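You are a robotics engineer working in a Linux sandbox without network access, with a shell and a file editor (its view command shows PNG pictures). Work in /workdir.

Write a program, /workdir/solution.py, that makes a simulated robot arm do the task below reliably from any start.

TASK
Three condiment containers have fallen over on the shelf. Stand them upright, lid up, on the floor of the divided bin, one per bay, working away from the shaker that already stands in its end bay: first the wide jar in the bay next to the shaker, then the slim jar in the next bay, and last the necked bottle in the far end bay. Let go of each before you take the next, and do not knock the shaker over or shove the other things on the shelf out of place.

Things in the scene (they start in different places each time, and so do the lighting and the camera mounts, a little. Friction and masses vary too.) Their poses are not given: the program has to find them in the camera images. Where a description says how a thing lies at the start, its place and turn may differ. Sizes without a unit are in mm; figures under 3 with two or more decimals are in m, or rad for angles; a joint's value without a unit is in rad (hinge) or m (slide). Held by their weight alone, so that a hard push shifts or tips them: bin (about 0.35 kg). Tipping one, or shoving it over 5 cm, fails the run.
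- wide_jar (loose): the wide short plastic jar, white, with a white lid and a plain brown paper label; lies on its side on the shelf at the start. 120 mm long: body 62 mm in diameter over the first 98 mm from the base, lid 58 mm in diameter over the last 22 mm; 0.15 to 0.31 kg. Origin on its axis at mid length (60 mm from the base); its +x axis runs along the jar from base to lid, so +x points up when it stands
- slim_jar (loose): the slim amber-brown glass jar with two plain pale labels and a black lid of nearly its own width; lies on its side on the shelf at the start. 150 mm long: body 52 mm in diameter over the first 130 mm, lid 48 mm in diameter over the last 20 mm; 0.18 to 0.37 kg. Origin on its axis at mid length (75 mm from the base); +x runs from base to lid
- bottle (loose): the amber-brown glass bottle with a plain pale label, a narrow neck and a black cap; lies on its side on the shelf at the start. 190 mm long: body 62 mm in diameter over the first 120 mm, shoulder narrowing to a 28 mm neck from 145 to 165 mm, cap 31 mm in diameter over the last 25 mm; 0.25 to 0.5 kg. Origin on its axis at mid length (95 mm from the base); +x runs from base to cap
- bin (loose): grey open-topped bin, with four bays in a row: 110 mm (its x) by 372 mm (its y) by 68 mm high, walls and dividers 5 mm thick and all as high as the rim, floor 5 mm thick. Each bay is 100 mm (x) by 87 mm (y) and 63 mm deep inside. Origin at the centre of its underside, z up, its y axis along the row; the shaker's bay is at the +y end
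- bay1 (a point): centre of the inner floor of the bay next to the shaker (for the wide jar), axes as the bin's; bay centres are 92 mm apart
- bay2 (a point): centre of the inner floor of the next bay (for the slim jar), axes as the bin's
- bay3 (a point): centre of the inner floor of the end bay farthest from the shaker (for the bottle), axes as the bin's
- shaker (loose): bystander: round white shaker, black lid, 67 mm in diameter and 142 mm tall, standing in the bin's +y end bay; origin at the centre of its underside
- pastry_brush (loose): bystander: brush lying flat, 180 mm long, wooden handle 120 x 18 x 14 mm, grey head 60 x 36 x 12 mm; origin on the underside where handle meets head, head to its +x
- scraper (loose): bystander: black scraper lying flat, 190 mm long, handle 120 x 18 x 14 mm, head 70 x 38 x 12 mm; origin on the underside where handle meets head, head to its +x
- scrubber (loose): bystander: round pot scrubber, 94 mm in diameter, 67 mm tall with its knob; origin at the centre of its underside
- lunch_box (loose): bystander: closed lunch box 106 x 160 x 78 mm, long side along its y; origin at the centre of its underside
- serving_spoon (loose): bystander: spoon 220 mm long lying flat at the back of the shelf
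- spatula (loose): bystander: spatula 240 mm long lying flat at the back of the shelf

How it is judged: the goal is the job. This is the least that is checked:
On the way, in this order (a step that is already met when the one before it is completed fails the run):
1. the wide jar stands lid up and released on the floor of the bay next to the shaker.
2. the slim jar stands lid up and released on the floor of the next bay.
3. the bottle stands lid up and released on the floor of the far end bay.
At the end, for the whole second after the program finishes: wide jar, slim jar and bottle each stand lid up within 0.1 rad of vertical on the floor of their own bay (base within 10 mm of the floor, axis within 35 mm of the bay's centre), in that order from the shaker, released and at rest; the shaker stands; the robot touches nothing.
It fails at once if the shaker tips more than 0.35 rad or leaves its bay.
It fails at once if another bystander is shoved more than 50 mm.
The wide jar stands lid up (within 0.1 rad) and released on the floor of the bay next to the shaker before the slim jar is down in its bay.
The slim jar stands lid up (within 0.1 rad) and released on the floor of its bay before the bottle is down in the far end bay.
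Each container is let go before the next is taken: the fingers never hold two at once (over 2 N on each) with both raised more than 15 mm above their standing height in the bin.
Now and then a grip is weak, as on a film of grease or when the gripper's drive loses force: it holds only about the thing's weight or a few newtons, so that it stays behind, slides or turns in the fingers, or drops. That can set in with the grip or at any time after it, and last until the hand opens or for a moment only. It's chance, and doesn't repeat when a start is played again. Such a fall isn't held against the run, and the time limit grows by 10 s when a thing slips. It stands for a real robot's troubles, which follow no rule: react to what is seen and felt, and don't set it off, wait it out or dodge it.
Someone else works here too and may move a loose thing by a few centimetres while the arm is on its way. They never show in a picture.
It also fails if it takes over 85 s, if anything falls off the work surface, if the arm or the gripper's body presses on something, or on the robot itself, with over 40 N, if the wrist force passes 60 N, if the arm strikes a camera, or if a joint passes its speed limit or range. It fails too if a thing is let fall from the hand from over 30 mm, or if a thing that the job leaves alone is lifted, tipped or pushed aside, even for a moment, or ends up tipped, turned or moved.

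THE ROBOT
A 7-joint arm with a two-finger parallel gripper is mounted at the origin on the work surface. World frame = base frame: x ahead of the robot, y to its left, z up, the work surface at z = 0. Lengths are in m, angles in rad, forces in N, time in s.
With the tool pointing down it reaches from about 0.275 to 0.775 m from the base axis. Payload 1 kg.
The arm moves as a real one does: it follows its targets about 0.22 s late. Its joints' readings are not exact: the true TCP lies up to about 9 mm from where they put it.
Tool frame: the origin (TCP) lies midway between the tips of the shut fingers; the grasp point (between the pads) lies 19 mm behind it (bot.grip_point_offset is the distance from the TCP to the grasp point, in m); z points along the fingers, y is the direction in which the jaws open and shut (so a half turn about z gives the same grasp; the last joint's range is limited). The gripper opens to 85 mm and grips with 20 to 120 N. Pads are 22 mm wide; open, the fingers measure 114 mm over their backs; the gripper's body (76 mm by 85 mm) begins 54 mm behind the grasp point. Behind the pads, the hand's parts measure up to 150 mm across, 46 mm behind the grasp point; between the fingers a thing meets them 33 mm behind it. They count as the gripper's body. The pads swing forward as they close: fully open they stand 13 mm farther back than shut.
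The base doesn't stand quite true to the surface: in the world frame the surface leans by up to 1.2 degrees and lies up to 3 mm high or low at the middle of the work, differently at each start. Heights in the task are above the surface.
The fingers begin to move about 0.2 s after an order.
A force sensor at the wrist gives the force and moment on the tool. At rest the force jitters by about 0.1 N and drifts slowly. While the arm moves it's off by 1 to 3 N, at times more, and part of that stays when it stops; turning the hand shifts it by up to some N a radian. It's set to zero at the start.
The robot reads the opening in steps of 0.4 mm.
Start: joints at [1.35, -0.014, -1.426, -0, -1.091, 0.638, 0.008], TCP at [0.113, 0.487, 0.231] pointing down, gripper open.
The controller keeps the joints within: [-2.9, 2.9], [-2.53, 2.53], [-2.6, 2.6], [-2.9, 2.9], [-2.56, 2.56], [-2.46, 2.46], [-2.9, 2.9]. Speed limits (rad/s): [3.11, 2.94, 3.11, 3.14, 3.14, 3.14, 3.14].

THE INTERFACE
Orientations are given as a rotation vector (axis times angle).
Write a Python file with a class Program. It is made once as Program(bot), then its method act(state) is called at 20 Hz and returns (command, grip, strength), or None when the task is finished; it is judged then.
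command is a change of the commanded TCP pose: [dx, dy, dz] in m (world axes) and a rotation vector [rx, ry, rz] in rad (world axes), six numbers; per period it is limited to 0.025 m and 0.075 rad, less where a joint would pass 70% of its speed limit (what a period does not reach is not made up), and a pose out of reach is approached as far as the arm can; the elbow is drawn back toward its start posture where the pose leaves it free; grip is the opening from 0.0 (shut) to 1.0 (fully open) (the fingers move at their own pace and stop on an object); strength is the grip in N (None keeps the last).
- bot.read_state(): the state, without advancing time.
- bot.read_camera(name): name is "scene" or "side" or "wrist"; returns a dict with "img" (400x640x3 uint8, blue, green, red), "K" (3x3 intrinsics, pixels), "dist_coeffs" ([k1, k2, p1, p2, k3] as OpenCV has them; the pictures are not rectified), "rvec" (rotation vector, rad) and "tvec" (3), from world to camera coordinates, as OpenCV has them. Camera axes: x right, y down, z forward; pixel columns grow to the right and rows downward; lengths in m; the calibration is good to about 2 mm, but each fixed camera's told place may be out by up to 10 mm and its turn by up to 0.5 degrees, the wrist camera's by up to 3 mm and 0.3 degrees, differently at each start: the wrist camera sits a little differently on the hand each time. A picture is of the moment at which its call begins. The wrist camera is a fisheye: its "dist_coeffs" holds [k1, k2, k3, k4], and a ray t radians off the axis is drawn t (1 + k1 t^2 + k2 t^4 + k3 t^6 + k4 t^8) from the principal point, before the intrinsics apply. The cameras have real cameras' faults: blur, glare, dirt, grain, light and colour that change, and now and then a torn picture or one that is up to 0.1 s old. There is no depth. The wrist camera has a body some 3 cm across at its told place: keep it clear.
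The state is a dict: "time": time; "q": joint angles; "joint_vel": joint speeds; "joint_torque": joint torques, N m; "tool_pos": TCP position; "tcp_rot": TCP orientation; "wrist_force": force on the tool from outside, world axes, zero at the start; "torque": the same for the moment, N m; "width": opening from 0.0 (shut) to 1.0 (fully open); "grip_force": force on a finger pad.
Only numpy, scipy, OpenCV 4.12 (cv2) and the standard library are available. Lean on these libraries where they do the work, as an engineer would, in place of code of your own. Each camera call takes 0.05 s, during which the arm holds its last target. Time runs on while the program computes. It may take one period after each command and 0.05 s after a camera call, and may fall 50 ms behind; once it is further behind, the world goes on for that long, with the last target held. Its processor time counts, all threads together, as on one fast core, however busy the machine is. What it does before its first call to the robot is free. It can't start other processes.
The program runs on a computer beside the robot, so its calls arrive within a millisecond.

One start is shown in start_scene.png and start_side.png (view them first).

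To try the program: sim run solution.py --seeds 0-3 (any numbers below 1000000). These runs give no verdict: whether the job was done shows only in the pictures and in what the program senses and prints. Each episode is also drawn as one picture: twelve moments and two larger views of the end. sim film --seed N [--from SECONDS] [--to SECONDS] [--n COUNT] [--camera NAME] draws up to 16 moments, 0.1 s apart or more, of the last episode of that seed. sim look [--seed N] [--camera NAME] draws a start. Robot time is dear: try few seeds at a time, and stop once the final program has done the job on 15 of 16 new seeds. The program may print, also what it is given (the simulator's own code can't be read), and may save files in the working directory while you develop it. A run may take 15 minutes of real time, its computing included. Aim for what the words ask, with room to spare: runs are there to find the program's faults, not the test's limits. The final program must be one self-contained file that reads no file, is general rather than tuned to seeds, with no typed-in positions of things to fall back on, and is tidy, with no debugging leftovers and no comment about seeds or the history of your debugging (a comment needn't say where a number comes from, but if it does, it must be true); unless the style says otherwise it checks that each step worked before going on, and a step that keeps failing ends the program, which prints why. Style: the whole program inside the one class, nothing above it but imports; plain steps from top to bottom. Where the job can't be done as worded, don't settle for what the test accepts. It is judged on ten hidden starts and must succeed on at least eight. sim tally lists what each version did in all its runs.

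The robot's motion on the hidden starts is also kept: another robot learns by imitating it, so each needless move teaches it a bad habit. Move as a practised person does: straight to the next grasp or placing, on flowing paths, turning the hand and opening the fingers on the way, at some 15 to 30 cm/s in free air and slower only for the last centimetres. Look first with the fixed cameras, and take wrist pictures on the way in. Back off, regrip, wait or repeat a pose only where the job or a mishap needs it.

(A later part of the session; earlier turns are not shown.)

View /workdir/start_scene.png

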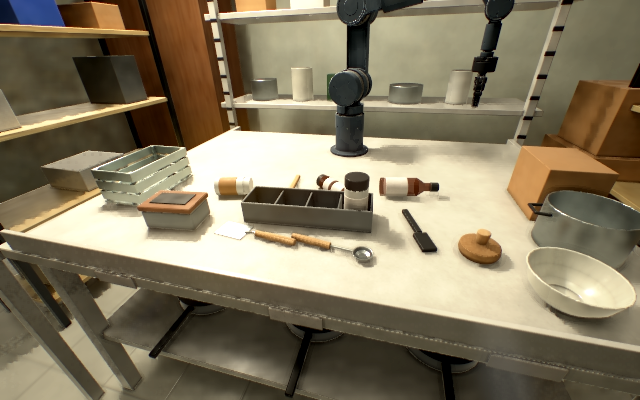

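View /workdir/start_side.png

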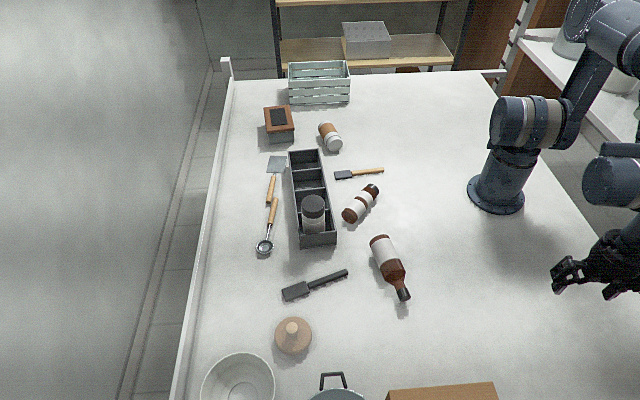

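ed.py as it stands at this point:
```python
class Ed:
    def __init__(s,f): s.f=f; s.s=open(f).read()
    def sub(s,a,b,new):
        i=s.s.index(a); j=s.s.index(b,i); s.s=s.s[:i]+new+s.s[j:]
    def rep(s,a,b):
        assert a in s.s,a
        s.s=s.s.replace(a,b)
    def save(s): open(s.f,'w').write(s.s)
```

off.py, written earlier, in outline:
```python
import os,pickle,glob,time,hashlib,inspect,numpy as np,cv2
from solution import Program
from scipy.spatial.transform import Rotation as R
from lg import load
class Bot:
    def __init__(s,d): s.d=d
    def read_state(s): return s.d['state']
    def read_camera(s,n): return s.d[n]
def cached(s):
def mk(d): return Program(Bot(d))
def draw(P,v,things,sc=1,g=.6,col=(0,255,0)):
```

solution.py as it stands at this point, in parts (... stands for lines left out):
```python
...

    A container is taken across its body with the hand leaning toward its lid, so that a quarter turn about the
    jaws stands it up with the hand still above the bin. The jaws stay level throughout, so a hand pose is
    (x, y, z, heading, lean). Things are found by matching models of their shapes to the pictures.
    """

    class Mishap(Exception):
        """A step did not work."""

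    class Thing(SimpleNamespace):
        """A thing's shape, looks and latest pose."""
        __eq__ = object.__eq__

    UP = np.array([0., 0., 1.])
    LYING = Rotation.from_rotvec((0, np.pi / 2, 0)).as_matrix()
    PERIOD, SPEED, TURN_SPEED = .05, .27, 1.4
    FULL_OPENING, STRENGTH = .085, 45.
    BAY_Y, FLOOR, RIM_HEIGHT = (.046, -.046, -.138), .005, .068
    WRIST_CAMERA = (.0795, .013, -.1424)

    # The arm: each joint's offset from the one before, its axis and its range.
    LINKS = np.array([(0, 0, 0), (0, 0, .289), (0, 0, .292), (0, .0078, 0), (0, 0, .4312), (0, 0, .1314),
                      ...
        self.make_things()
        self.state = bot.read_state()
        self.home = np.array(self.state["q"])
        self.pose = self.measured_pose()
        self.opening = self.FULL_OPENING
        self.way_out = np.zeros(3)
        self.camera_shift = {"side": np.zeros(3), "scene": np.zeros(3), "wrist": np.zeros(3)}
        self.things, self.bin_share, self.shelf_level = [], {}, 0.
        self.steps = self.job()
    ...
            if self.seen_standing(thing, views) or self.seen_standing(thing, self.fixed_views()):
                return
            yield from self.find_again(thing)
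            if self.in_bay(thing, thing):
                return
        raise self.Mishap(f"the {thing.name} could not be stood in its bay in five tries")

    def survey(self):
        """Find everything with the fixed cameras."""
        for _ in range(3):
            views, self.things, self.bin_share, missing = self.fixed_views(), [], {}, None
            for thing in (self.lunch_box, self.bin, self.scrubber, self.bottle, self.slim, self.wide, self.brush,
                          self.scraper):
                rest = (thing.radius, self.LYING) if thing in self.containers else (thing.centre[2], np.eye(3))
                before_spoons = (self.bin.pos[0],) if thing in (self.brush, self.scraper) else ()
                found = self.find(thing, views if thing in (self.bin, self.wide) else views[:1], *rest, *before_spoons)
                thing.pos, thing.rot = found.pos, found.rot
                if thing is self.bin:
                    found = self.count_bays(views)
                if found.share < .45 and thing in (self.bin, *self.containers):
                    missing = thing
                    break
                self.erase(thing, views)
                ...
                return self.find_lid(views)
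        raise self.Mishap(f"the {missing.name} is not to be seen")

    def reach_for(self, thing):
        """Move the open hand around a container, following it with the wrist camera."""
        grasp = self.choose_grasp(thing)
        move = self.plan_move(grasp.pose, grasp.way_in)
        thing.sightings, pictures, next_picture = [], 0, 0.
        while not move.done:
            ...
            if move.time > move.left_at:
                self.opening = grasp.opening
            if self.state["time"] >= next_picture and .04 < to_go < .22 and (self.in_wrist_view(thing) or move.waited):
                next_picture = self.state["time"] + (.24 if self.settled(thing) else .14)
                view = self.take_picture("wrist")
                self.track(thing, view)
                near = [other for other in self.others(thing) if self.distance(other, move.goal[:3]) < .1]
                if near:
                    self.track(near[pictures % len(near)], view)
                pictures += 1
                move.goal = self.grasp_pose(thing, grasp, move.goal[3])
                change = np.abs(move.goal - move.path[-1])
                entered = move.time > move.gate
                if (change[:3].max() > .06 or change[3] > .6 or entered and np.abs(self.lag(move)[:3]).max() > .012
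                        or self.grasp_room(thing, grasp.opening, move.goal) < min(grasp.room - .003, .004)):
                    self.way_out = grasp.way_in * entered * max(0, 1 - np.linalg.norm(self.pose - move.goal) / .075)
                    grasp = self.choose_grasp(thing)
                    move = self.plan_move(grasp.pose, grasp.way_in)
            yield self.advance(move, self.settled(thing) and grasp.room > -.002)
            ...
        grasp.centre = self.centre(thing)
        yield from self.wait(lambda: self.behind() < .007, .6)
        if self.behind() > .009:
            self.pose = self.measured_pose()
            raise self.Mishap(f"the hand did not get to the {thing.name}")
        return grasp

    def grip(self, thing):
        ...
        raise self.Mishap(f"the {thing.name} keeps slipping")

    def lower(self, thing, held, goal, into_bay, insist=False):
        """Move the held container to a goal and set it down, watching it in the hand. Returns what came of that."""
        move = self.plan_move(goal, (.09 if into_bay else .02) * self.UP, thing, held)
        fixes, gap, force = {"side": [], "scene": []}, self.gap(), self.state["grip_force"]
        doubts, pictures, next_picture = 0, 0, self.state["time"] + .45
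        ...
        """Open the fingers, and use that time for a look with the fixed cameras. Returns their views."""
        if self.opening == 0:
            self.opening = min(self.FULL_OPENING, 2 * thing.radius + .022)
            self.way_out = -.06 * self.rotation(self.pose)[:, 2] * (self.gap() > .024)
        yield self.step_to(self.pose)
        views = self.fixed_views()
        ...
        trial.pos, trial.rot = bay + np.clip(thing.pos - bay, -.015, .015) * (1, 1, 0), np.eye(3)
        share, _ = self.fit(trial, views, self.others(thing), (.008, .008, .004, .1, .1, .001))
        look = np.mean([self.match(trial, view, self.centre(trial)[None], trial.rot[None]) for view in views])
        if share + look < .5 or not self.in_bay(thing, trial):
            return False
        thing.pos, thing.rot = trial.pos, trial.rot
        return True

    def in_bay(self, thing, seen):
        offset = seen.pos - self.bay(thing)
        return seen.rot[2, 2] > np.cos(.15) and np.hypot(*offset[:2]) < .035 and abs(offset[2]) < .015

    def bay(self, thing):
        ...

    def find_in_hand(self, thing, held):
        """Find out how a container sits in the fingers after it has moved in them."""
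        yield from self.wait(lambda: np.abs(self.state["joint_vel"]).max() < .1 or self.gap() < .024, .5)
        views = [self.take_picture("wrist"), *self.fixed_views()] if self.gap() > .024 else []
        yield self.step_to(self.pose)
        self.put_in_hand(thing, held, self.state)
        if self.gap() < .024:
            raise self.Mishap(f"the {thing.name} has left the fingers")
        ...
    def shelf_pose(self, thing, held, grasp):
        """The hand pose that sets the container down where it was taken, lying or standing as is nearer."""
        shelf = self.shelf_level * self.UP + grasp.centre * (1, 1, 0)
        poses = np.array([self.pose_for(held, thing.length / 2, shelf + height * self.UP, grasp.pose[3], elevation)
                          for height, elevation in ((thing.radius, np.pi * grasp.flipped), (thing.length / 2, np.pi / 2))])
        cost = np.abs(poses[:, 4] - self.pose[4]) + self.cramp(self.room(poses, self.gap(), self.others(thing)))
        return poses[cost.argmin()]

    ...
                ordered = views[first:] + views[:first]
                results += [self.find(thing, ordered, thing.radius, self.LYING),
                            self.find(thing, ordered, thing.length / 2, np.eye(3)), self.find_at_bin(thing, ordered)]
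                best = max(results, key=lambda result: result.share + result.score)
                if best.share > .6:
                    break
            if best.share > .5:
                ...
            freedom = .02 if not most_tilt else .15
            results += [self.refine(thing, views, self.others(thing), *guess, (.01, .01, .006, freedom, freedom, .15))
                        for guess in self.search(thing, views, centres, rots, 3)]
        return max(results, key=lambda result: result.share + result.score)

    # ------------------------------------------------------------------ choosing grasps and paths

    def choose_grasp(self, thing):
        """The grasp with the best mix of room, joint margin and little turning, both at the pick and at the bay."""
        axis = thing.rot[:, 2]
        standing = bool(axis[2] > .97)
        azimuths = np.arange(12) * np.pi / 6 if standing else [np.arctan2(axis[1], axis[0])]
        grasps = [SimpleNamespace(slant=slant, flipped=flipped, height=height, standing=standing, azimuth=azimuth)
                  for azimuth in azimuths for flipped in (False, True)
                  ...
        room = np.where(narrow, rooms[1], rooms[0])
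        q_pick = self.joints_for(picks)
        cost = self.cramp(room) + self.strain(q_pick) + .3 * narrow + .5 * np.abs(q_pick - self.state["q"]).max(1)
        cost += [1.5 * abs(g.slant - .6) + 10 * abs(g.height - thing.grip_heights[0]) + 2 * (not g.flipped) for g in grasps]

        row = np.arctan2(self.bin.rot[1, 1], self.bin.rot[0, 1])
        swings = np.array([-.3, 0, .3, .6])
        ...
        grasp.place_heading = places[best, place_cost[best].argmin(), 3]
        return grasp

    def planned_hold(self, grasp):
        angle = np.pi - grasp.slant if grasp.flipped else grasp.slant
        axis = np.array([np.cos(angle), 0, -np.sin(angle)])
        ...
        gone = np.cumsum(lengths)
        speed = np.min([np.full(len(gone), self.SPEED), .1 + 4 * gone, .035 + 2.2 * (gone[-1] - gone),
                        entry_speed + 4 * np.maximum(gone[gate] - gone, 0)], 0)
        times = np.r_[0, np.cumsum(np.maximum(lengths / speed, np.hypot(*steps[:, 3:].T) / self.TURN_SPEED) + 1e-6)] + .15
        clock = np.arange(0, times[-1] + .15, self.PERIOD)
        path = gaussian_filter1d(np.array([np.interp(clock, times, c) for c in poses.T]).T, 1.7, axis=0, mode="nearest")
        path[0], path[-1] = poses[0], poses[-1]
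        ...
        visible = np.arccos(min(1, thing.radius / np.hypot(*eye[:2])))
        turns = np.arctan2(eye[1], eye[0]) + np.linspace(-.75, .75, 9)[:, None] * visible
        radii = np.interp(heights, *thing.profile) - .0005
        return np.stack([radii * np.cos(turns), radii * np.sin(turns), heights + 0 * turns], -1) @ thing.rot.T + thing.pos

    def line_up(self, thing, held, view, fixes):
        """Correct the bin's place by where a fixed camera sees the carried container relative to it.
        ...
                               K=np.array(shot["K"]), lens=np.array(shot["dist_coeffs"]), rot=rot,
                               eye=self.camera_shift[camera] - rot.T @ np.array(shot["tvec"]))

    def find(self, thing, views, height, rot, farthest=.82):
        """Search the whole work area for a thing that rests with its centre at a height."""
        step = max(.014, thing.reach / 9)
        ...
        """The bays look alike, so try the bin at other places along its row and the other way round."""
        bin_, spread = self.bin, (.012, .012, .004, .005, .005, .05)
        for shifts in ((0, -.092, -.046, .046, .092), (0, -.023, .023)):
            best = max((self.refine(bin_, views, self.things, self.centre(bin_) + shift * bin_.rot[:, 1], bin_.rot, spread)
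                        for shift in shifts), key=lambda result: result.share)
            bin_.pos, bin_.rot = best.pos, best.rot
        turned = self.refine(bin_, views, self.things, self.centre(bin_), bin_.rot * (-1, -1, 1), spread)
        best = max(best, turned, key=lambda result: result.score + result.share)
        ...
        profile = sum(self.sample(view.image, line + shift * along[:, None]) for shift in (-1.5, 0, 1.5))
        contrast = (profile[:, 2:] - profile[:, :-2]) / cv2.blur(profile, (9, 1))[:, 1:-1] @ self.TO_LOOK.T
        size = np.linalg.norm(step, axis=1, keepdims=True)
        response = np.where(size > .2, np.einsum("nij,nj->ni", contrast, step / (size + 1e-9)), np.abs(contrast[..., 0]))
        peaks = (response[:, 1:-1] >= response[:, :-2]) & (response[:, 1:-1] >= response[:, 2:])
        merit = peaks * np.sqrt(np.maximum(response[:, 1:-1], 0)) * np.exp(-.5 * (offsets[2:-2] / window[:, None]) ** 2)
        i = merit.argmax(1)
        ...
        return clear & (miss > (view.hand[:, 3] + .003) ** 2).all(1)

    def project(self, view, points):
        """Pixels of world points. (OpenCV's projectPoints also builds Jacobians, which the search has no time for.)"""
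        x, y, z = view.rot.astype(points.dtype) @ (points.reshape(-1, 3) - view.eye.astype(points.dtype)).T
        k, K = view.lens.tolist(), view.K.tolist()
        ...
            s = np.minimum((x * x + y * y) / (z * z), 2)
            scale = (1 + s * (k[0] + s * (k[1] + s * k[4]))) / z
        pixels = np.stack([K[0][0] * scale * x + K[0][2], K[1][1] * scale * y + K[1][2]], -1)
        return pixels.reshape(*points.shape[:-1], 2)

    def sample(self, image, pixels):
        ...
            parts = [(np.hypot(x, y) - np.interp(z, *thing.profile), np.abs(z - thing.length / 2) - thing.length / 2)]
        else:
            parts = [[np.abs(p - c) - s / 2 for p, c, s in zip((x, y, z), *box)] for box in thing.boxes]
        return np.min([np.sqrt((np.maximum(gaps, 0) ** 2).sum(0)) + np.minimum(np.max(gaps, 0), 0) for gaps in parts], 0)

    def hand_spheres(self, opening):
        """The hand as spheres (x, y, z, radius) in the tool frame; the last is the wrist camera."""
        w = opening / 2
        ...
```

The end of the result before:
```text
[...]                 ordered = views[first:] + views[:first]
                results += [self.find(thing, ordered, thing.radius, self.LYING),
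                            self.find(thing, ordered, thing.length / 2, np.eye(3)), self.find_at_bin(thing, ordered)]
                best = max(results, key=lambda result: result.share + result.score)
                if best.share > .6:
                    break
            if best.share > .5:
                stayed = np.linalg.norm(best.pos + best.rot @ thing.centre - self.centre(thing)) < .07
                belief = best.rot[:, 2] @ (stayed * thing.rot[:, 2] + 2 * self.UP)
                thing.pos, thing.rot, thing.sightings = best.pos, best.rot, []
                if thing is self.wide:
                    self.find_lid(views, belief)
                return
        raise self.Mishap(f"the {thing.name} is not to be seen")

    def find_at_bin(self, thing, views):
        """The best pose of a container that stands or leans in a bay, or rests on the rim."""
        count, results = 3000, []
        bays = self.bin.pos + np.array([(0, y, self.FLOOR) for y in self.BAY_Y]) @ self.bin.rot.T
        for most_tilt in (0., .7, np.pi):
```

```bash
cd /workdir && export OMP_NUM_THREADS=1 OPENBLAS_NUM_THREADS=1 && cp solution.py v8.py && cat > e10.py <<'E'
from ed import Ed
e=Ed('solution.py')
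e.rep('''    (x, y, z, heading, lean). Things are found by matching models of their shapes to the pictures.
''','''    (x, y, z, heading, lean). Things are found by matching models of their shapes to the pictures; a container's
    model has its origin on the base and z toward the lid. Steps are generators that yield one command per period.
''')
e.rep('''        """A thing's shape, looks and latest pose."""
''','''        """A thing's shape, looks and latest pose. Equal to itself only."""
''')
e.rep('''    FULL_OPENING, STRENGTH = .085, 45.
''','''    FULL_OPENING, EMPTY_GAP, STRENGTH = .085, .024, 45.
''')
e.rep('''    WRIST_CAMERA = (.0795, .013, -.1424)
''','''    WRIST_CAMERA = (.0795, .013, -.1424)  # in the tool frame
''')
e.rep('self.gap() > .024','self.gap() > self.EMPTY_GAP'); e.rep('self.gap() < .024','self.gap() < self.EMPTY_GAP')
e.rep('''        self.pose = self.measured_pose()
        self.opening = self.FULL_OPENING
        self.way_out = np.zeros(3)
''','''        self.pose = self.measured_pose()  # as last commanded
        self.opening = self.FULL_OPENING
        self.way_out = np.zeros(3)  # the straight stretch with which the next move must begin
''')
e.sub('''    def survey(self)''','''    def reach_for''','''    def survey(self):
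        """Find everything with the fixed cameras, the large things first."""
        for _ in range(3):
            views, self.things, self.bin_share = self.fixed_views(), [], {}
            for thing in (self.lunch_box, self.bin, self.scrubber, *self.containers[::-1], self.brush, self.scraper):
                if self.find_at_start(thing, views) < .45 and thing in (self.bin, *self.containers):
                    break
                self.erase(thing, views)
                self.things.append(thing)
            else:
                return self.find_lid(views)
        raise self.Mishap(f"the {thing.name} is not to be seen")

''')
e.sub('''                next_picture = self.state["time"] + (.24 if''','''                    grasp = self.choose_grasp(thing)
                    move =''','''                next_picture = self.state["time"] + (.24 if self.settled(thing) else .14)
                view = self.take_picture("wrist")
                self.track(thing, view)
                near = [other for other in self.others(thing) if self.distance(other, move.goal[:3]) < .1]
                if near:
                    self.track(near[pictures % len(near)], view)
                pictures += 1
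                move.goal = self.grasp_pose(thing, grasp, move.goal[3])
                if self.plan_outdated(thing, grasp, move):
                    still_out = min(1, np.linalg.norm(self.pose - move.goal) / np.linalg.norm(grasp.way_in))
                    self.way_out = grasp.way_in * (1 - still_out) * (move.time > move.gate)
''')
e.rep('''    def planned_hold(self''','''    def plan_outdated(self, thing, grasp, move):
        """Whether the goal has moved too far, too late or too near something for the move to be bent toward it."""
        change = np.abs(move.goal - move.path[-1])
        too_late = move.time > move.gate and np.abs(self.lag(move)[:3]).max() > .012
        cramped = self.grasp_room(thing, grasp.opening, move.goal) < min(grasp.room - .003, .004)
        return change[:3].max() > .06 or change[3] > .6 or too_late or cramped

    def planned_hold(self''')
e.rep('''    def find(self, thing, views, height''','''    def find_at_start(self, thing, views):
        """Give a thing its best pose on the shelf. Returns the share of its edges that were found."""
        views = views if thing in (self.bin, self.wide) else views[:1]
        if thing in self.containers:
            found = self.find(thing, views, thing.radius, self.LYING)
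        elif thing in (self.brush, self.scraper):  # the spoon and the spatula behind the bin look much like them
            found = self.find(thing, views, thing.centre[2], np.eye(3), farthest=self.bin.pos[0])
        else:
            found = self.find(thing, views, thing.centre[2], np.eye(3))
        thing.pos, thing.rot = found.pos, found.rot
        return (self.count_bays(views) if thing is self.bin else found).share

    def find(self, thing, views, height''')
e.rep('''            if self.in_bay(thing, thing):''','''            if self.in_bay(thing, thing.pos, thing.rot):''')
e.rep('not self.in_bay(thing, trial)','not self.in_bay(thing, trial.pos, trial.rot)')
e.rep('''    def in_bay(self, thing, seen):
        offset = seen.pos - self.bay(thing)
        return seen.rot[2, 2] >''','''    def in_bay(self, thing, pos, rot):
        offset = pos - self.bay(thing)
        return rot[2, 2] >''')
e.rep('''        """Move the held container to a goal and set it down, watching it in the hand. Returns what came of that."""
''','''        """Move the held container to a goal and set it down by feel. Returns what came of that.

        On the way to a bay the wrist camera watches for slips and the fixed cameras line the container up.
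        With insist, it does not go in before they have done so."""
''')
e.rep('''        yield from self.wait(lambda: np.abs(self.state["joint_vel"]).max() < .1 or self.gap() < self.EMPTY_GAP, .5)
        views = [self.take_picture("wrist"), *self.fixed_views()] if self.gap() > self.EMPTY_GAP else []
''','''        yield from self.wait(lambda: np.abs(self.state["joint_vel"]).max() < .1 or self.gap() < self.EMPTY_GAP, .5)
        views = [self.take_picture("wrist"), *self.fixed_views()] if self.gap() >= self.EMPTY_GAP else None
''')
e.rep('''        if self.gap() < self.EMPTY_GAP:
            raise self.Mishap(f"the {thing.name} has left''','''        if not views or self.gap() < self.EMPTY_GAP:
            raise self.Mishap(f"the {thing.name} has left''')
e.rep('''        poses = np.array([self.pose_for(held, thing.length / 2, shelf + height * self.UP, grasp.pose[3], elevation)
                          for height, elevation in ((thing.radius, np.pi * grasp.flipped), (thing.length / 2, np.pi / 2))])
''','''        lying, standing = (thing.radius, np.pi * grasp.flipped), (thing.length / 2, np.pi / 2)
        poses = np.array([self.pose_for(held, thing.length / 2, shelf + height * self.UP, grasp.pose[3], elevation)
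                          for height, elevation in (lying, standing)])
''')
e.rep('''                best = max(results, key=lambda result: result.share + result.score)
                if best.share > .6:''','''                best = max(results, key=lambda result: self.merit(thing, result))
                if best.share > .6:''')
e.rep('''        return max(results, key=lambda result: result.share + result.score)
''','''        return max(results, key=lambda result: self.merit(thing, result))

    def merit(self, thing, result):
        """How well a pose fits, unless it is the place of another container."""
        centre = result.pos + result.rot @ thing.centre
        taken = any(self.distance(other, centre) < 0 for other in self.containers if other is not thing)
        return result.share + result.score - 2 * taken
''')
e.rep('''        cost += [1.5 * abs(g.slant - .6) + 10 * abs(g.height - thing.grip_heights[0]) + 2 * (not g.flipped) for g in grasps]
''','''        cost += [1.5 * abs(g.slant - .6) + 10 * abs(g.height - thing.grip_heights[0]) - 2 * g.flipped for g in grasps]
''')
e.rep('''        """The grasp with the best mix of room, joint margin and little turning, both at the pick and at the bay."""
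''','''        """The grasp with the best mix of room, joint margin and little turning, both at the pick and at the bay.

        A flipped grasp has the wrist camera on the side of the base, where it sees more, so it is preferred."""
''')
e.rep('''        times = np.r_[0, np.cumsum(np.maximum(lengths / speed, np.hypot(*steps[:, 3:].T) / self.TURN_SPEED) + 1e-6)] + .15
''','''        durations = np.maximum(lengths / speed, np.hypot(*steps[:, 3:].T) / self.TURN_SPEED) + 1e-6
        times = np.r_[0, np.cumsum(durations)] + .15
''')
e.rep('''        return np.stack([radii * np.cos(turns), radii * np.sin(turns), heights + 0 * turns], -1) @ thing.rot.T + thing.pos
''','''        points = np.stack(np.broadcast_arrays(radii * np.cos(turns), radii * np.sin(turns), heights), -1)
        return points @ thing.rot.T + thing.pos
''')
e.rep('''            best = max((self.refine(bin_, views, self.things, self.centre(bin_) + shift * bin_.rot[:, 1], bin_.rot, spread)
                        for shift in shifts), key=lambda result: result.share)
''','''            best = max((self.refine(bin_, views, self.things, centre, bin_.rot, spread)
                        for centre in self.centre(bin_) + np.outer(shifts, bin_.rot[:, 1])), key=lambda r: r.share)
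''')
e.rep('''        response = np.where(size > .2, np.einsum("nij,nj->ni", contrast, step / (size + 1e-9)), np.abs(contrast[..., 0]))
''','''        expected = np.einsum("nij,nj->ni", contrast, step / (size + 1e-9))
        response = np.where(size > .2, expected, np.abs(contrast[..., 0]))
''')
e.rep('''        return np.min([np.sqrt((np.maximum(gaps, 0) ** 2).sum(0)) + np.minimum(np.max(gaps, 0), 0) for gaps in parts], 0)
''','''        return np.min([np.sqrt((np.maximum(gaps, 0) ** 2).sum(0)) + np.minimum(np.max(gaps, 0), 0)
                       for gaps in parts], 0)
''')
e.sub('''        """Pixels of world points.''','''        return pixels.reshape(*points''','''        """Pixels of world points."""
        x, y, z = view.rot.astype(points.dtype) @ (points.reshape(-1, 3) - view.eye.astype(points.dtype)).T
        x, y = x / np.maximum(z, 1e-4), y / np.maximum(z, 1e-4)
        if view.camera == "wrist":
            pixels = cv2.fisheye.distortPoints(np.stack([x, y], -1)[None], view.K, view.lens)
        else:  # the radial terms only: cv2.projectPoints is too slow for the search
            k, K, s = view.lens.tolist(), view.K.tolist(), np.minimum(x * x + y * y, 2)
            scale = 1 + s * (k[0] + s * (k[1] + s * k[4]))
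            pixels = np.stack([K[0][0] * scale * x + K[0][2], K[1][1] * scale * y + K[1][2]], -1)
''')
e.save()
E
python e10.py; awk 'length>120{print FILENAME": "FNR": "length}' solution.py; python -m pyflakes solution.py 2>&1 | head; python - <<'E'
from off import *
T,pics,E=load('22'); P=mk({'state':T[0][0]}); p=[p for p in pics if p['cam']=='wrist'][0]; v=replay(P,p)
for sh in ((0,3),(1,3),(3,),(4,5,3)):
    try: print(sh,P.project(v,np.zeros(sh)+(.5,-.3,0)).shape)
    except Exception as x: print(sh,'ERR',x)
E
sed -n 345,720p solution.py
```

```text
(0, 3) ERR 'NoneType' object has no attribute 'reshape'
(1, 3) (1, 2)
(3,) (2,)
(4, 5, 3) (4, 5, 2)
                centres = bases + thing.radius * np.sin(tilt)[:, None] * self.UP + thing.length / 2 * rots[..., 2]
            else:
                centres = self.bin.pos + self.rng.uniform((-.1, -.22, .05), (.1, .12, .11), (count, 3)) @ self.bin.rot.T
            freedom = .02 if not most_tilt else .15
            results += [self.refine(thing, views, self.others(thing), *guess, (.01, .01, .006, freedom, freedom, .15))
                        for guess in self.search(thing, views, centres, rots, 3)]
        return max(results, key=lambda result: self.merit(thing, result))

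    def merit(self, thing, result):
        """How well a pose fits, unless it is the place of another container."""
        centre = result.pos + result.rot @ thing.centre
        taken = any(self.distance(other, centre) < 0 for other in self.containers if other is not thing)
        return result.share + result.score - 2 * taken

    # ------------------------------------------------------------------ choosing grasps and paths

    def choose_grasp(self, thing):
        """The grasp with the best mix of room, joint margin and little turning, both at the pick and at the bay.

        A flipped grasp has the wrist camera on the side of the base, where it sees more, so it is preferred."""
        axis = thing.rot[:, 2]
        standing = bool(axis[2] > .97)
        azimuths = np.arange(12) * np.pi / 6 if standing else [np.arctan2(axis[1], axis[0])]
        grasps = [SimpleNamespace(slant=slant, flipped=flipped, height=height, standing=standing, azimuth=azimuth)
                  for azimuth in azimuths for flipped in (False, True)
                  for slant in ((.6, .75) if standing else (.45, .55, .65, .75)) for height in thing.grip_heights]
        picks = np.array([self.grasp_pose(thing, g, g.azimuth + np.pi * g.flipped) for g in grasps])
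        picks[:, 3] = self.within_wrist_range(picks)
        openings = np.minimum(self.FULL_OPENING, 2 * thing.radius + np.array([.028, .016]))
        rooms = np.array([self.grasp_room(thing, opening, picks) for opening in openings])
        narrow = (rooms[0] < .008) & (rooms[1] > rooms[0] + .002)
        room = np.where(narrow, rooms[1], rooms[0])
        q_pick = self.joints_for(picks)
        cost = self.cramp(room) + self.strain(q_pick) + .3 * narrow + .5 * np.abs(q_pick - self.state["q"]).max(1)
        cost += [1.5 * abs(g.slant - .6) + 10 * abs(g.height - thing.grip_heights[0]) - 2 * g.flipped for g in grasps]

        row = np.arctan2(self.bin.rot[1, 1], self.bin.rot[0, 1])
        swings = np.array([-.3, 0, .3, .6])
        places = np.array([[self.place_pose(thing, self.planned_hold(g), row - np.pi * g.flipped - swing)
                            for swing in swings] for g in grasps])
        q_place = self.joints_for(places.reshape(-1, 5)).reshape(len(grasps), -1, 7)
        place_cost = self.cramp(self.room(places, openings[0], self.others(thing))) + self.strain(q_place)
        place_cost += .5 * np.abs(q_place - q_pick[:, None]).max(2) + .6 * np.abs(swings - .15)
        best = (cost + place_cost.min(1)).argmin()
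        grasp = grasps[best]
        grasp.pose, grasp.room, grasp.opening = picks[best], room[best], openings[int(narrow[best])]
        if grasp.room < -.02:
            raise self.Mishap(f"there is no room to grip the {thing.name}")
        grasp.way_in = -.075 * self.rotation(grasp.pose)[:, 2]
        grasp.place_heading = places[best, place_cost[best].argmin(), 3]
        return grasp

    def plan_outdated(self, thing, grasp, move):
        """Whether the goal has moved too far, too late or too near something for the move to be bent toward it."""
        change = np.abs(move.goal - move.path[-1])
        too_late = move.time > move.gate and np.abs(self.lag(move)[:3]).max() > .012
        cramped = self.grasp_room(thing, grasp.opening, move.goal) < min(grasp.room - .003, .004)
        return change[:3].max() > .06 or change[3] > .6 or too_late or cramped

    def planned_hold(self, grasp):
        angle = np.pi - grasp.slant if grasp.flipped else grasp.slant
        axis = np.array([np.cos(angle), 0, -np.sin(angle)])
        return SimpleNamespace(axis=axis, base=-self.bot.grip_point_offset * self.UP - grasp.height * axis)

    def grasp_pose(self, thing, grasp, near_heading):
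        axis, held = thing.rot[:, 2], self.planned_hold(grasp)
        heading = near_heading
        if not grasp.standing:
            azimuth = np.arctan2(axis[1], axis[0]) + np.pi * grasp.flipped
            heading += (azimuth - heading + np.pi) % (2 * np.pi) - np.pi
        elevation = np.arctan2(axis[2], axis[:2] @ (np.cos(heading), np.sin(heading))) + np.pi / 2
        return self.pose_for(held, grasp.height, thing.pos + grasp.height * axis, heading,
                             elevation % (2 * np.pi) - np.pi / 2)

    def place_pose(self, thing, held, heading):
        return self.pose_for(held, .02, self.bay(thing) + .02 * self.UP, heading, np.pi / 2)

    def pose_for(self, held, height, point, heading, elevation):
        """The hand pose that gives a held axis an elevation and brings its point at some height to a world point."""
        angle = np.pi / 2 - np.arctan2(held.axis[0], -held.axis[2])
        pose = np.r_[point, heading, angle - elevation]
        pose[:3] -= self.rotation(pose) @ (held.base + height * held.axis)
        return pose

    def within_wrist_range(self, poses):
        """The poses' headings, give or take a full turn, that leave the last joint nearest its middle."""
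        bearing = np.arctan2(poses[..., 1], poses[..., 0])
        return bearing + (poses[..., 3] - bearing + np.pi) % (2 * np.pi) - np.pi

    def grasp_room(self, thing, opening, poses):
        back = self.rotation(poses)[..., 2] @ np.eye(3, 5)
        return self.room(np.array([poses - d * back for d in (0, .03, .06)]), opening, self.others(thing)).min(0)

    def room(self, poses, opening, things, load=np.empty((0, 4))):
        """Least distance from the hand and its load to the things and to the clutter at the shelf's ends."""
        spheres = np.r_[self.hand_spheres(opening), load]
        points = spheres[:, :3] @ np.swapaxes(self.rotation(poses), -1, -2) + poses[..., None, :3]
        gaps = np.minimum(np.maximum(.54 - np.abs(points[..., 1]), points[..., 2] - .15),
                          points[..., 2] - self.shelf_level + .012)
        for thing in things:
            near = ((points - self.centre(thing)) ** 2).sum(-1) < (thing.reach + .1) ** 2
            gaps[near] = np.minimum(gaps[near], self.distance(thing, points[near]))
        return (gaps - spheres[:, 3]).min(-1)

    def cramp(self, room):
        return (np.maximum(.014 - room, 0) / .007) ** 2

    def strain(self, q):
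        """Cost of joints near their limits or of a nearly straight elbow."""
        margin = np.minimum((self.RANGES - np.abs(q)).min(-1), -q[..., 2] - .15)
        return (np.maximum(.3 - margin, 0) / .12) ** 2

    def plan_move(self, goal, way_in, thing=None, held=None):
        """A move straight out, along the shortest arc with room that keeps off the base, and straight in."""
        load, opening = np.empty((0, 4)), self.FULL_OPENING
        if held:
            heights = np.linspace(.008, thing.length - .008, 8)
            radii, opening = np.interp(heights, *thing.profile) - .008, 2 * thing.radius
            rim = [np.cross(held.axis, (0, 1, 0)), (0, 1, 0), np.cross((0, 1, 0), held.axis), (0, -1, 0)]
            load = np.array([(*(held.base + h * held.axis + r * np.array(side)), .009)
                             for h, r in zip(heights, radii) for side in rim])
        out, above = self.pose + np.r_[self.way_out, 0, 0], goal + np.r_[way_in, 0, 0]
        u = np.linspace(0, 1, 31)[:, None]
        turned = np.clip(u / (.9 if held else .8), 0, 1)
        angles = out[3:] + (above[3:] - out[3:]) * (turned + turned ** 2 * (3 - 2 * turned)) / 2
        span = above[:3] - out[:3]
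        scale = min(1, np.linalg.norm(span) / .15 + np.abs(above - out)[3:].max())
        arcs = []
        for rise in (0, .03, .06, .1, .15):
            for swerve in (0, -.07, .07, .15):
                bump = np.array([swerve, 0, rise])
                first = out[:3] + .2 * span + scale * .5 * self.way_out + bump
                second = above[:3] - .15 * span + scale * (.4 if held else .7) * way_in + bump
                line = ((1 - u) ** 3 * out[:3] + 3 * u * (1 - u) ** 2 * first + 3 * u ** 2 * (1 - u) * second
                        + u ** 3 * above[:3])
                arcs.append(np.c_[line, angles])
        arcs = np.array(arcs)
        probes = arcs[:, 3:-2:2]
        wanted = .014 + .022 * np.sin(np.pi * u[3:-2:2, 0])
        cost = (np.maximum(wanted - self.room(probes, opening, self.others(thing), load), 0) ** 2).max(1) / .008 ** 2
        cost += self.strain(self.joints_for(probes[:, 1::3].reshape(-1, 5))).reshape(len(arcs), -1).max(1)
        cost += (np.maximum(.4 - np.linalg.norm(probes[..., :2], axis=2), 0) ** 2).max(1) / .05 ** 2
        cost += np.linalg.norm(np.diff(arcs[..., :3], axis=1), axis=2).sum(1) / .04
        return self.timed_move(np.r_[np.linspace(self.pose, out, 8)[:-1], arcs[cost.argmin()],
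                                     np.linspace(above, goal, 16)[1:]], .09 if held else .2, 7, 37)

    def timed_move(self, poses, entry_speed=SPEED, left=0, gate=0):
        """Time a line of poses. It leaves its start at one index and waits, if it must, at the gate index."""
        steps = np.diff(poses, axis=0)
        lengths = np.linalg.norm(steps[:, :3], axis=1)
        gone = np.cumsum(lengths)
        speed = np.min([np.full(len(gone), self.SPEED), .1 + 4 * gone, .035 + 2.2 * (gone[-1] - gone),
                        entry_speed + 4 * np.maximum(gone[gate] - gone, 0)], 0)
        durations = np.maximum(lengths / speed, np.hypot(*steps[:, 3:].T) / self.TURN_SPEED) + 1e-6
        times = np.r_[0, np.cumsum(durations)] + .15
        clock = np.arange(0, times[-1] + .15, self.PERIOD)
        path = gaussian_filter1d(np.array([np.interp(clock, times, c) for c in poses.T]).T, 1.7, axis=0, mode="nearest")
        path[0], path[-1] = poses[0], poses[-1]
        return SimpleNamespace(clock=clock, path=path, goal=poses[-1], offset=np.zeros(5), time=0., done=False,
                               left_at=times[left], gate=times[gate], waited=0., last=None, forces=[])

    # ------------------------------------------------------------------ moving

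    def advance(self, move, may_enter):
        """The next command of a move, bent toward its latest goal."""
        now = self.bot.read_state()["time"]
        elapsed = np.clip(now - (move.last or now), self.PERIOD, 2 * self.PERIOD)
        move.last = now
        lag = self.lag(move)
        most = elapsed * np.array([.08, .08, .08, .5, .5])
        move.offset += np.clip(.5 * lag, -most, most)
        aligned = np.abs(lag[:3]).max() < .008 and np.abs(lag[3:]).max() < .08
        if move.time <= move.gate < move.time + elapsed and not (may_enter and aligned):
            move.waited += elapsed
            move.time = move.gate
        else:
            move.time += elapsed
        blend = np.clip((move.time - move.left_at) / max(.7 * (move.gate - move.left_at), .01), 0, 1)
        target = np.array([np.interp(move.time, move.clock, c) for c in move.path.T]) + blend * move.offset
        wanted = target - self.pose
        command = self.step_to(target)
        short = np.linalg.norm(target - self.pose) / (np.linalg.norm(wanted) + 1e-9)
        move.done = move.time >= move.clock[-1] and short < .01
        move.time -= elapsed * short
        return command

    def lag(self, move):
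        return move.goal - move.path[-1] - move.offset

    def step_to(self, target):
        """A command toward a pose, kept within what the controller carries out in one period."""
        def twist(pose):
            turn = Rotation.from_matrix(self.rotation(pose) @ self.rotation(self.pose).T).as_rotvec()
            return np.r_[pose[:3] - self.pose[:3], turn]

        step = twist(target)
        q_now, q_next = self.solve_joints(np.array([self.pose, target]), np.tile(self.state["q"], (2, 1)), 3, 0.)
        excess = max(1, np.linalg.norm(step[:3]) / .024, np.linalg.norm(step[3:]) / .073,
                     np.abs(q_next - q_now).max() / .09)
        target = self.pose + (target - self.pose) / excess
        step, self.pose = twist(target), target
        return step, self.opening / self.FULL_OPENING, self.STRENGTH

    def stop_sinking(self):
        """A command that takes back the descent that the lagging arm has yet to make."""
        return self.step_to(self.pose + (0, 0, max(0, self.measured_pose()[2] + .0005 - self.pose[2]), 0, 0))

    def wait(self, condition, seconds):
        deadline = self.state["time"] + seconds
        while not condition() and self.state["time"] < deadline:
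            yield self.step_to(self.pose)

    def push(self, move):
        """Force on the hand beyond what it felt a moment ago."""
        move.forces.append(np.array(self.state["wrist_force"]))
        if len(move.forces) < 10 or move.time < move.gate:
            return 0.
        return np.linalg.norm(move.forces[-1] - np.median(move.forces[-16:-3], 0))

    def behind(self):
        return np.linalg.norm(self.measured_pose()[:3] - self.pose[:3])

    def gap(self):
        return self.FULL_OPENING * self.state["width"]

    def measured_pose(self):
        rot = Rotation.from_rotvec(self.state["tcp_rot"]).as_matrix()
        heading = np.arctan2(rot[0, 1], -rot[1, 1])
        middle = self.state["q"][0] - self.state["q"][6]
        heading = middle + (heading - middle + np.pi) % (2 * np.pi) - np.pi
        return np.r_[self.state["tool_pos"], heading, np.arctan2(-rot[2, 0], -rot[2, 2])]

    def rotation(self, poses):
        c, s, cl, sl = np.cos(poses[..., 3]), np.sin(poses[..., 3]), np.cos(poses[..., 4]), np.sin(poses[..., 4])
        return np.stack([c * cl, s, -c * sl, s * cl, -c, -s * sl, -sl, 0 * c, -cl], -1).reshape(*poses.shape[:-1], 3, 3)

    def kinematics(self, q):
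        """Joint positions (the last is the TCP), hand rotations and Jacobians for rows of joint angles."""
        turns = Rotation.from_rotvec((q[..., None] * self.AXES).reshape(-1, 3)).as_matrix().reshape(-1, 7, 3, 3)
        rot, origins, axes = np.tile(np.eye(3), (len(q), 1, 1)), [0], []
        for i in range(7):
            origins.append(origins[-1] + rot @ self.LINKS[i])
            axes.append(rot @ self.AXES[i])
            rot = rot @ turns[:, i]
        axes, origins = np.stack(axes, 1), np.stack(origins[1:], 1)
        jacobian = np.concatenate([np.cross(axes, origins[:, -1:] - origins), axes], 2).transpose(0, 2, 1)
        return origins, rot * (-1, -1, 1), jacobian

    def joints_for(self, poses):
        """The joint angles the controller would settle on for each pose."""
        q = np.tile(self.home, (len(poses), 1))
        q[:, 0] = np.arctan2(poses[:, 1], poses[:, 0])
        q[:, 6] = q[:, 0] - poses[:, 3]
        return self.solve_joints(poses, q, 8, .5)

    def solve_joints(self, poses, q, rounds, homing):
        """Newton steps from rows of joint angles toward the poses, drawing the free elbow toward its start."""
        for _ in range(rounds):
            origins, rot, jacobian = self.kinematics(q)
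            turn = Rotation.from_matrix(self.rotation(poses) @ rot.transpose(0, 2, 1)).as_rotvec()
            pull = homing * (self.home - q)[..., None]
            error = np.c_[poses[:, :3] - origins[:, -1], turn][..., None] - jacobian @ pull
            transposed = jacobian.transpose(0, 2, 1)
            step = (pull + transposed @ np.linalg.solve(jacobian @ transposed + 1e-4 * np.eye(6), error))[..., 0]
            q += step / np.maximum(1, np.abs(step).max(1, keepdims=True) / .5)
        return q

    # ------------------------------------------------------------------ keeping track of things

    def in_wrist_view(self, thing):
        to_hand = Rotation.from_rotvec(self.state["tcp_rot"]).inv()
        x, y, z = to_hand.apply(self.centre(thing) - self.state["tool_pos"]) - self.WRIST_CAMERA
        return -.7 * z < x < z and abs(y) < z

    def track(self, thing, view):
        """Update a resting thing's pose from a wrist picture. The middle one of three sightings counts."""
        start = thing.sightings[-1] if thing.sightings else thing
        seen = self.locate(thing, [view], start, (.01, .01, .008, .01, .01, .1), thing.good_share)
        if seen.share < .4 or seen.score < .9 and thing is not self.bin:
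            return
        seen.time = view.time
        thing.sightings = [old for old in thing.sightings[-2:] if view.time - old.time < 1] + [seen]
        long_axis = 2 if thing.boxes is None else 1
        marks = np.array([np.r_[s.pos, s.pos + .1 * s.rot[:, long_axis]] for s in thing.sightings])
        apart = np.linalg.norm(marks[:, None] - marks, axis=2).sum(1) - 1e-4 * np.arange(len(marks))
        thing.pos, thing.rot = thing.sightings[apart.argmin()].pos, thing.sightings[apart.argmin()].rot
        if thing in self.containers and abs(thing.rot[2, 2]) < .05 and thing.pos[2] < thing.radius + .03:
            self.shelf_level = thing.pos[2] - thing.radius

    def locate_again(self, thing, views):
        """Update a resting thing's pose from both fixed cameras at once, which also gives its height."""
        before = thing.pos, thing.rot
        if self.fit(thing, views, self.others(thing), (.015, .015, .01, .005, .005, .05), 2)[0] < .5:
            thing.pos, thing.rot = before

    def settled(self, thing):
        """Whether the last two sightings are fresh and agree with the pose in use."""
        recent = thing.sightings[-2:]
        return (len(recent) == 2 and self.state["time"] - recent[-1].time < .6
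                and all(np.linalg.norm(seen.pos - thing.pos) < .009 for seen in recent))

    def remember_hold(self, thing, view):
        """A container's pose in the hand, with the pixels that it covers in a wrist picture and their colours."""
        held = self.in_hand(thing, view.state)
        points = self.facing_side(thing, view, np.arange(.002, thing.length, .002)).reshape(-1, 3)
        held.pixels = self.project(view, points[self.in_sight(view, points, [])])[None]
        held.pale, held.brown = self.colours(view, held.pixels)
        return held

    def still_held(self, held, view):
        """Whether the labels' edges are where they were in the wrist picture, to which a held thing is fixed."""
        pale, brown = self.colours(view, held.pixels)
        return (pale & held.brown | brown & held.pale).sum() < 40

    def colours(self, view, pixels):
        """Which pixels are clearly pale, and which are clearly brown."""
        brightness, redness = self.sample(view.looks, pixels)[0].T
        bright, black = np.percentile(brightness, 90), view.looks[::8, ::8, 0].min()
        lit = brightness >= max(bright - .8, .6 * bright + .4 * black)
        redness = redness - np.percentile(redness[lit], 15)
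        return lit & (redness < .15), redness > .5

    def facing_side(self, thing, view, heights):
        """Nine rows of points, at the given heights, on the side of a container that faces a camera."""
        eye = (view.eye - thing.pos) @ thing.rot
        visible = np.arccos(min(1, thing.radius / np.hypot(*eye[:2])))
        turns = np.arctan2(eye[1], eye[0]) + np.linspace(-.75, .75, 9)[:, None] * visible
        radii = np.interp(heights, *thing.profile) - .0005
        points = np.stack(np.broadcast_arrays(radii * np.cos(turns), radii * np.sin(turns), heights), -1)
        return points @ thing.rot.T + thing.pos

    def line_up(self, thing, held, view, fixes):
        """Correct the bin's place by where a fixed camera sees the carried container relative to it.

        That cancels the errors of both the camera and the arm. Each camera counts across its line of sight only."""
        self.put_in_hand(thing, held, view.state)
        before = self.bin.pos
        if not self.register(view):
            return
        if self.bin.pos is not before:
            fixes.update(side=[], scene=[])
        seen = self.locate(thing, [view], thing, (.008, .008, .008, .03, .03, .03), .38)
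        expected = thing.pos + .02 * thing.rot[:, 2]
        miss = seen.pos + .02 * seen.rot[:, 2] - expected
        if seen.share < (.33 if np.linalg.norm(miss) < .008 else .48):
            return
        across = np.cross(expected - view.eye, self.UP)
        axes = np.array([across, np.cross(across, expected - view.eye)])
        axes *= np.array([[1], [.3]]) / np.linalg.norm(axes, axis=1, keepdims=True)
        fixes[view.camera] = fixes[view.camera][-2:] + [(axes, self.bin.pos - miss)]
        rows, values = [.05 * np.eye(3)], [np.zeros(3)]
        for recent in filter(None, fixes.values()):
            place = np.median([pos for _, pos in (recent + recent[-1:])[:3]], 0)
            rows.append(recent[-1][0])
            values.append(recent[-1][0] @ (place - self.bin.pos))
        shift = np.linalg.lstsq(np.concatenate(rows), np.concatenate(values))[0]
        self.bin.pos = self.bin.pos + shift
        for camera in fixes:
            self.camera_shift[camera] += shift

    def lined_up(self, fixes):
        """Whether both fixed cameras have given two fixes, and their latest agree with the bin's place."""
        return all(len(recent) > 1 and abs(recent[-1][0][0] @ (recent[-1][1] - self.bin.pos)) < .004
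                   for recent in fixes.values())

    def in_hand(self, thing, state):
        """A container's base and axis in the tool frame, where the jaws centre it."""
        to_hand = Rotation.from_rotvec(state["tcp_rot"]).inv()
        axis = to_hand.apply(thing.rot[:, 2]) * (1, 0, 1)
        return SimpleNamespace(base=to_hand.apply(thing.pos - state["tool_pos"]) * (1, 0, 1),
                               axis=axis / np.linalg.norm(axis))

    def put_in_hand(self, thing, held, state):
        hand = Rotation.from_rotvec(state["tcp_rot"])
        thing.pos = hand.apply(held.base) + state["tool_pos"]
        thing.rot = (hand * Rotation.align_vectors(held.axis, self.UP)[0]).as_matrix()
```

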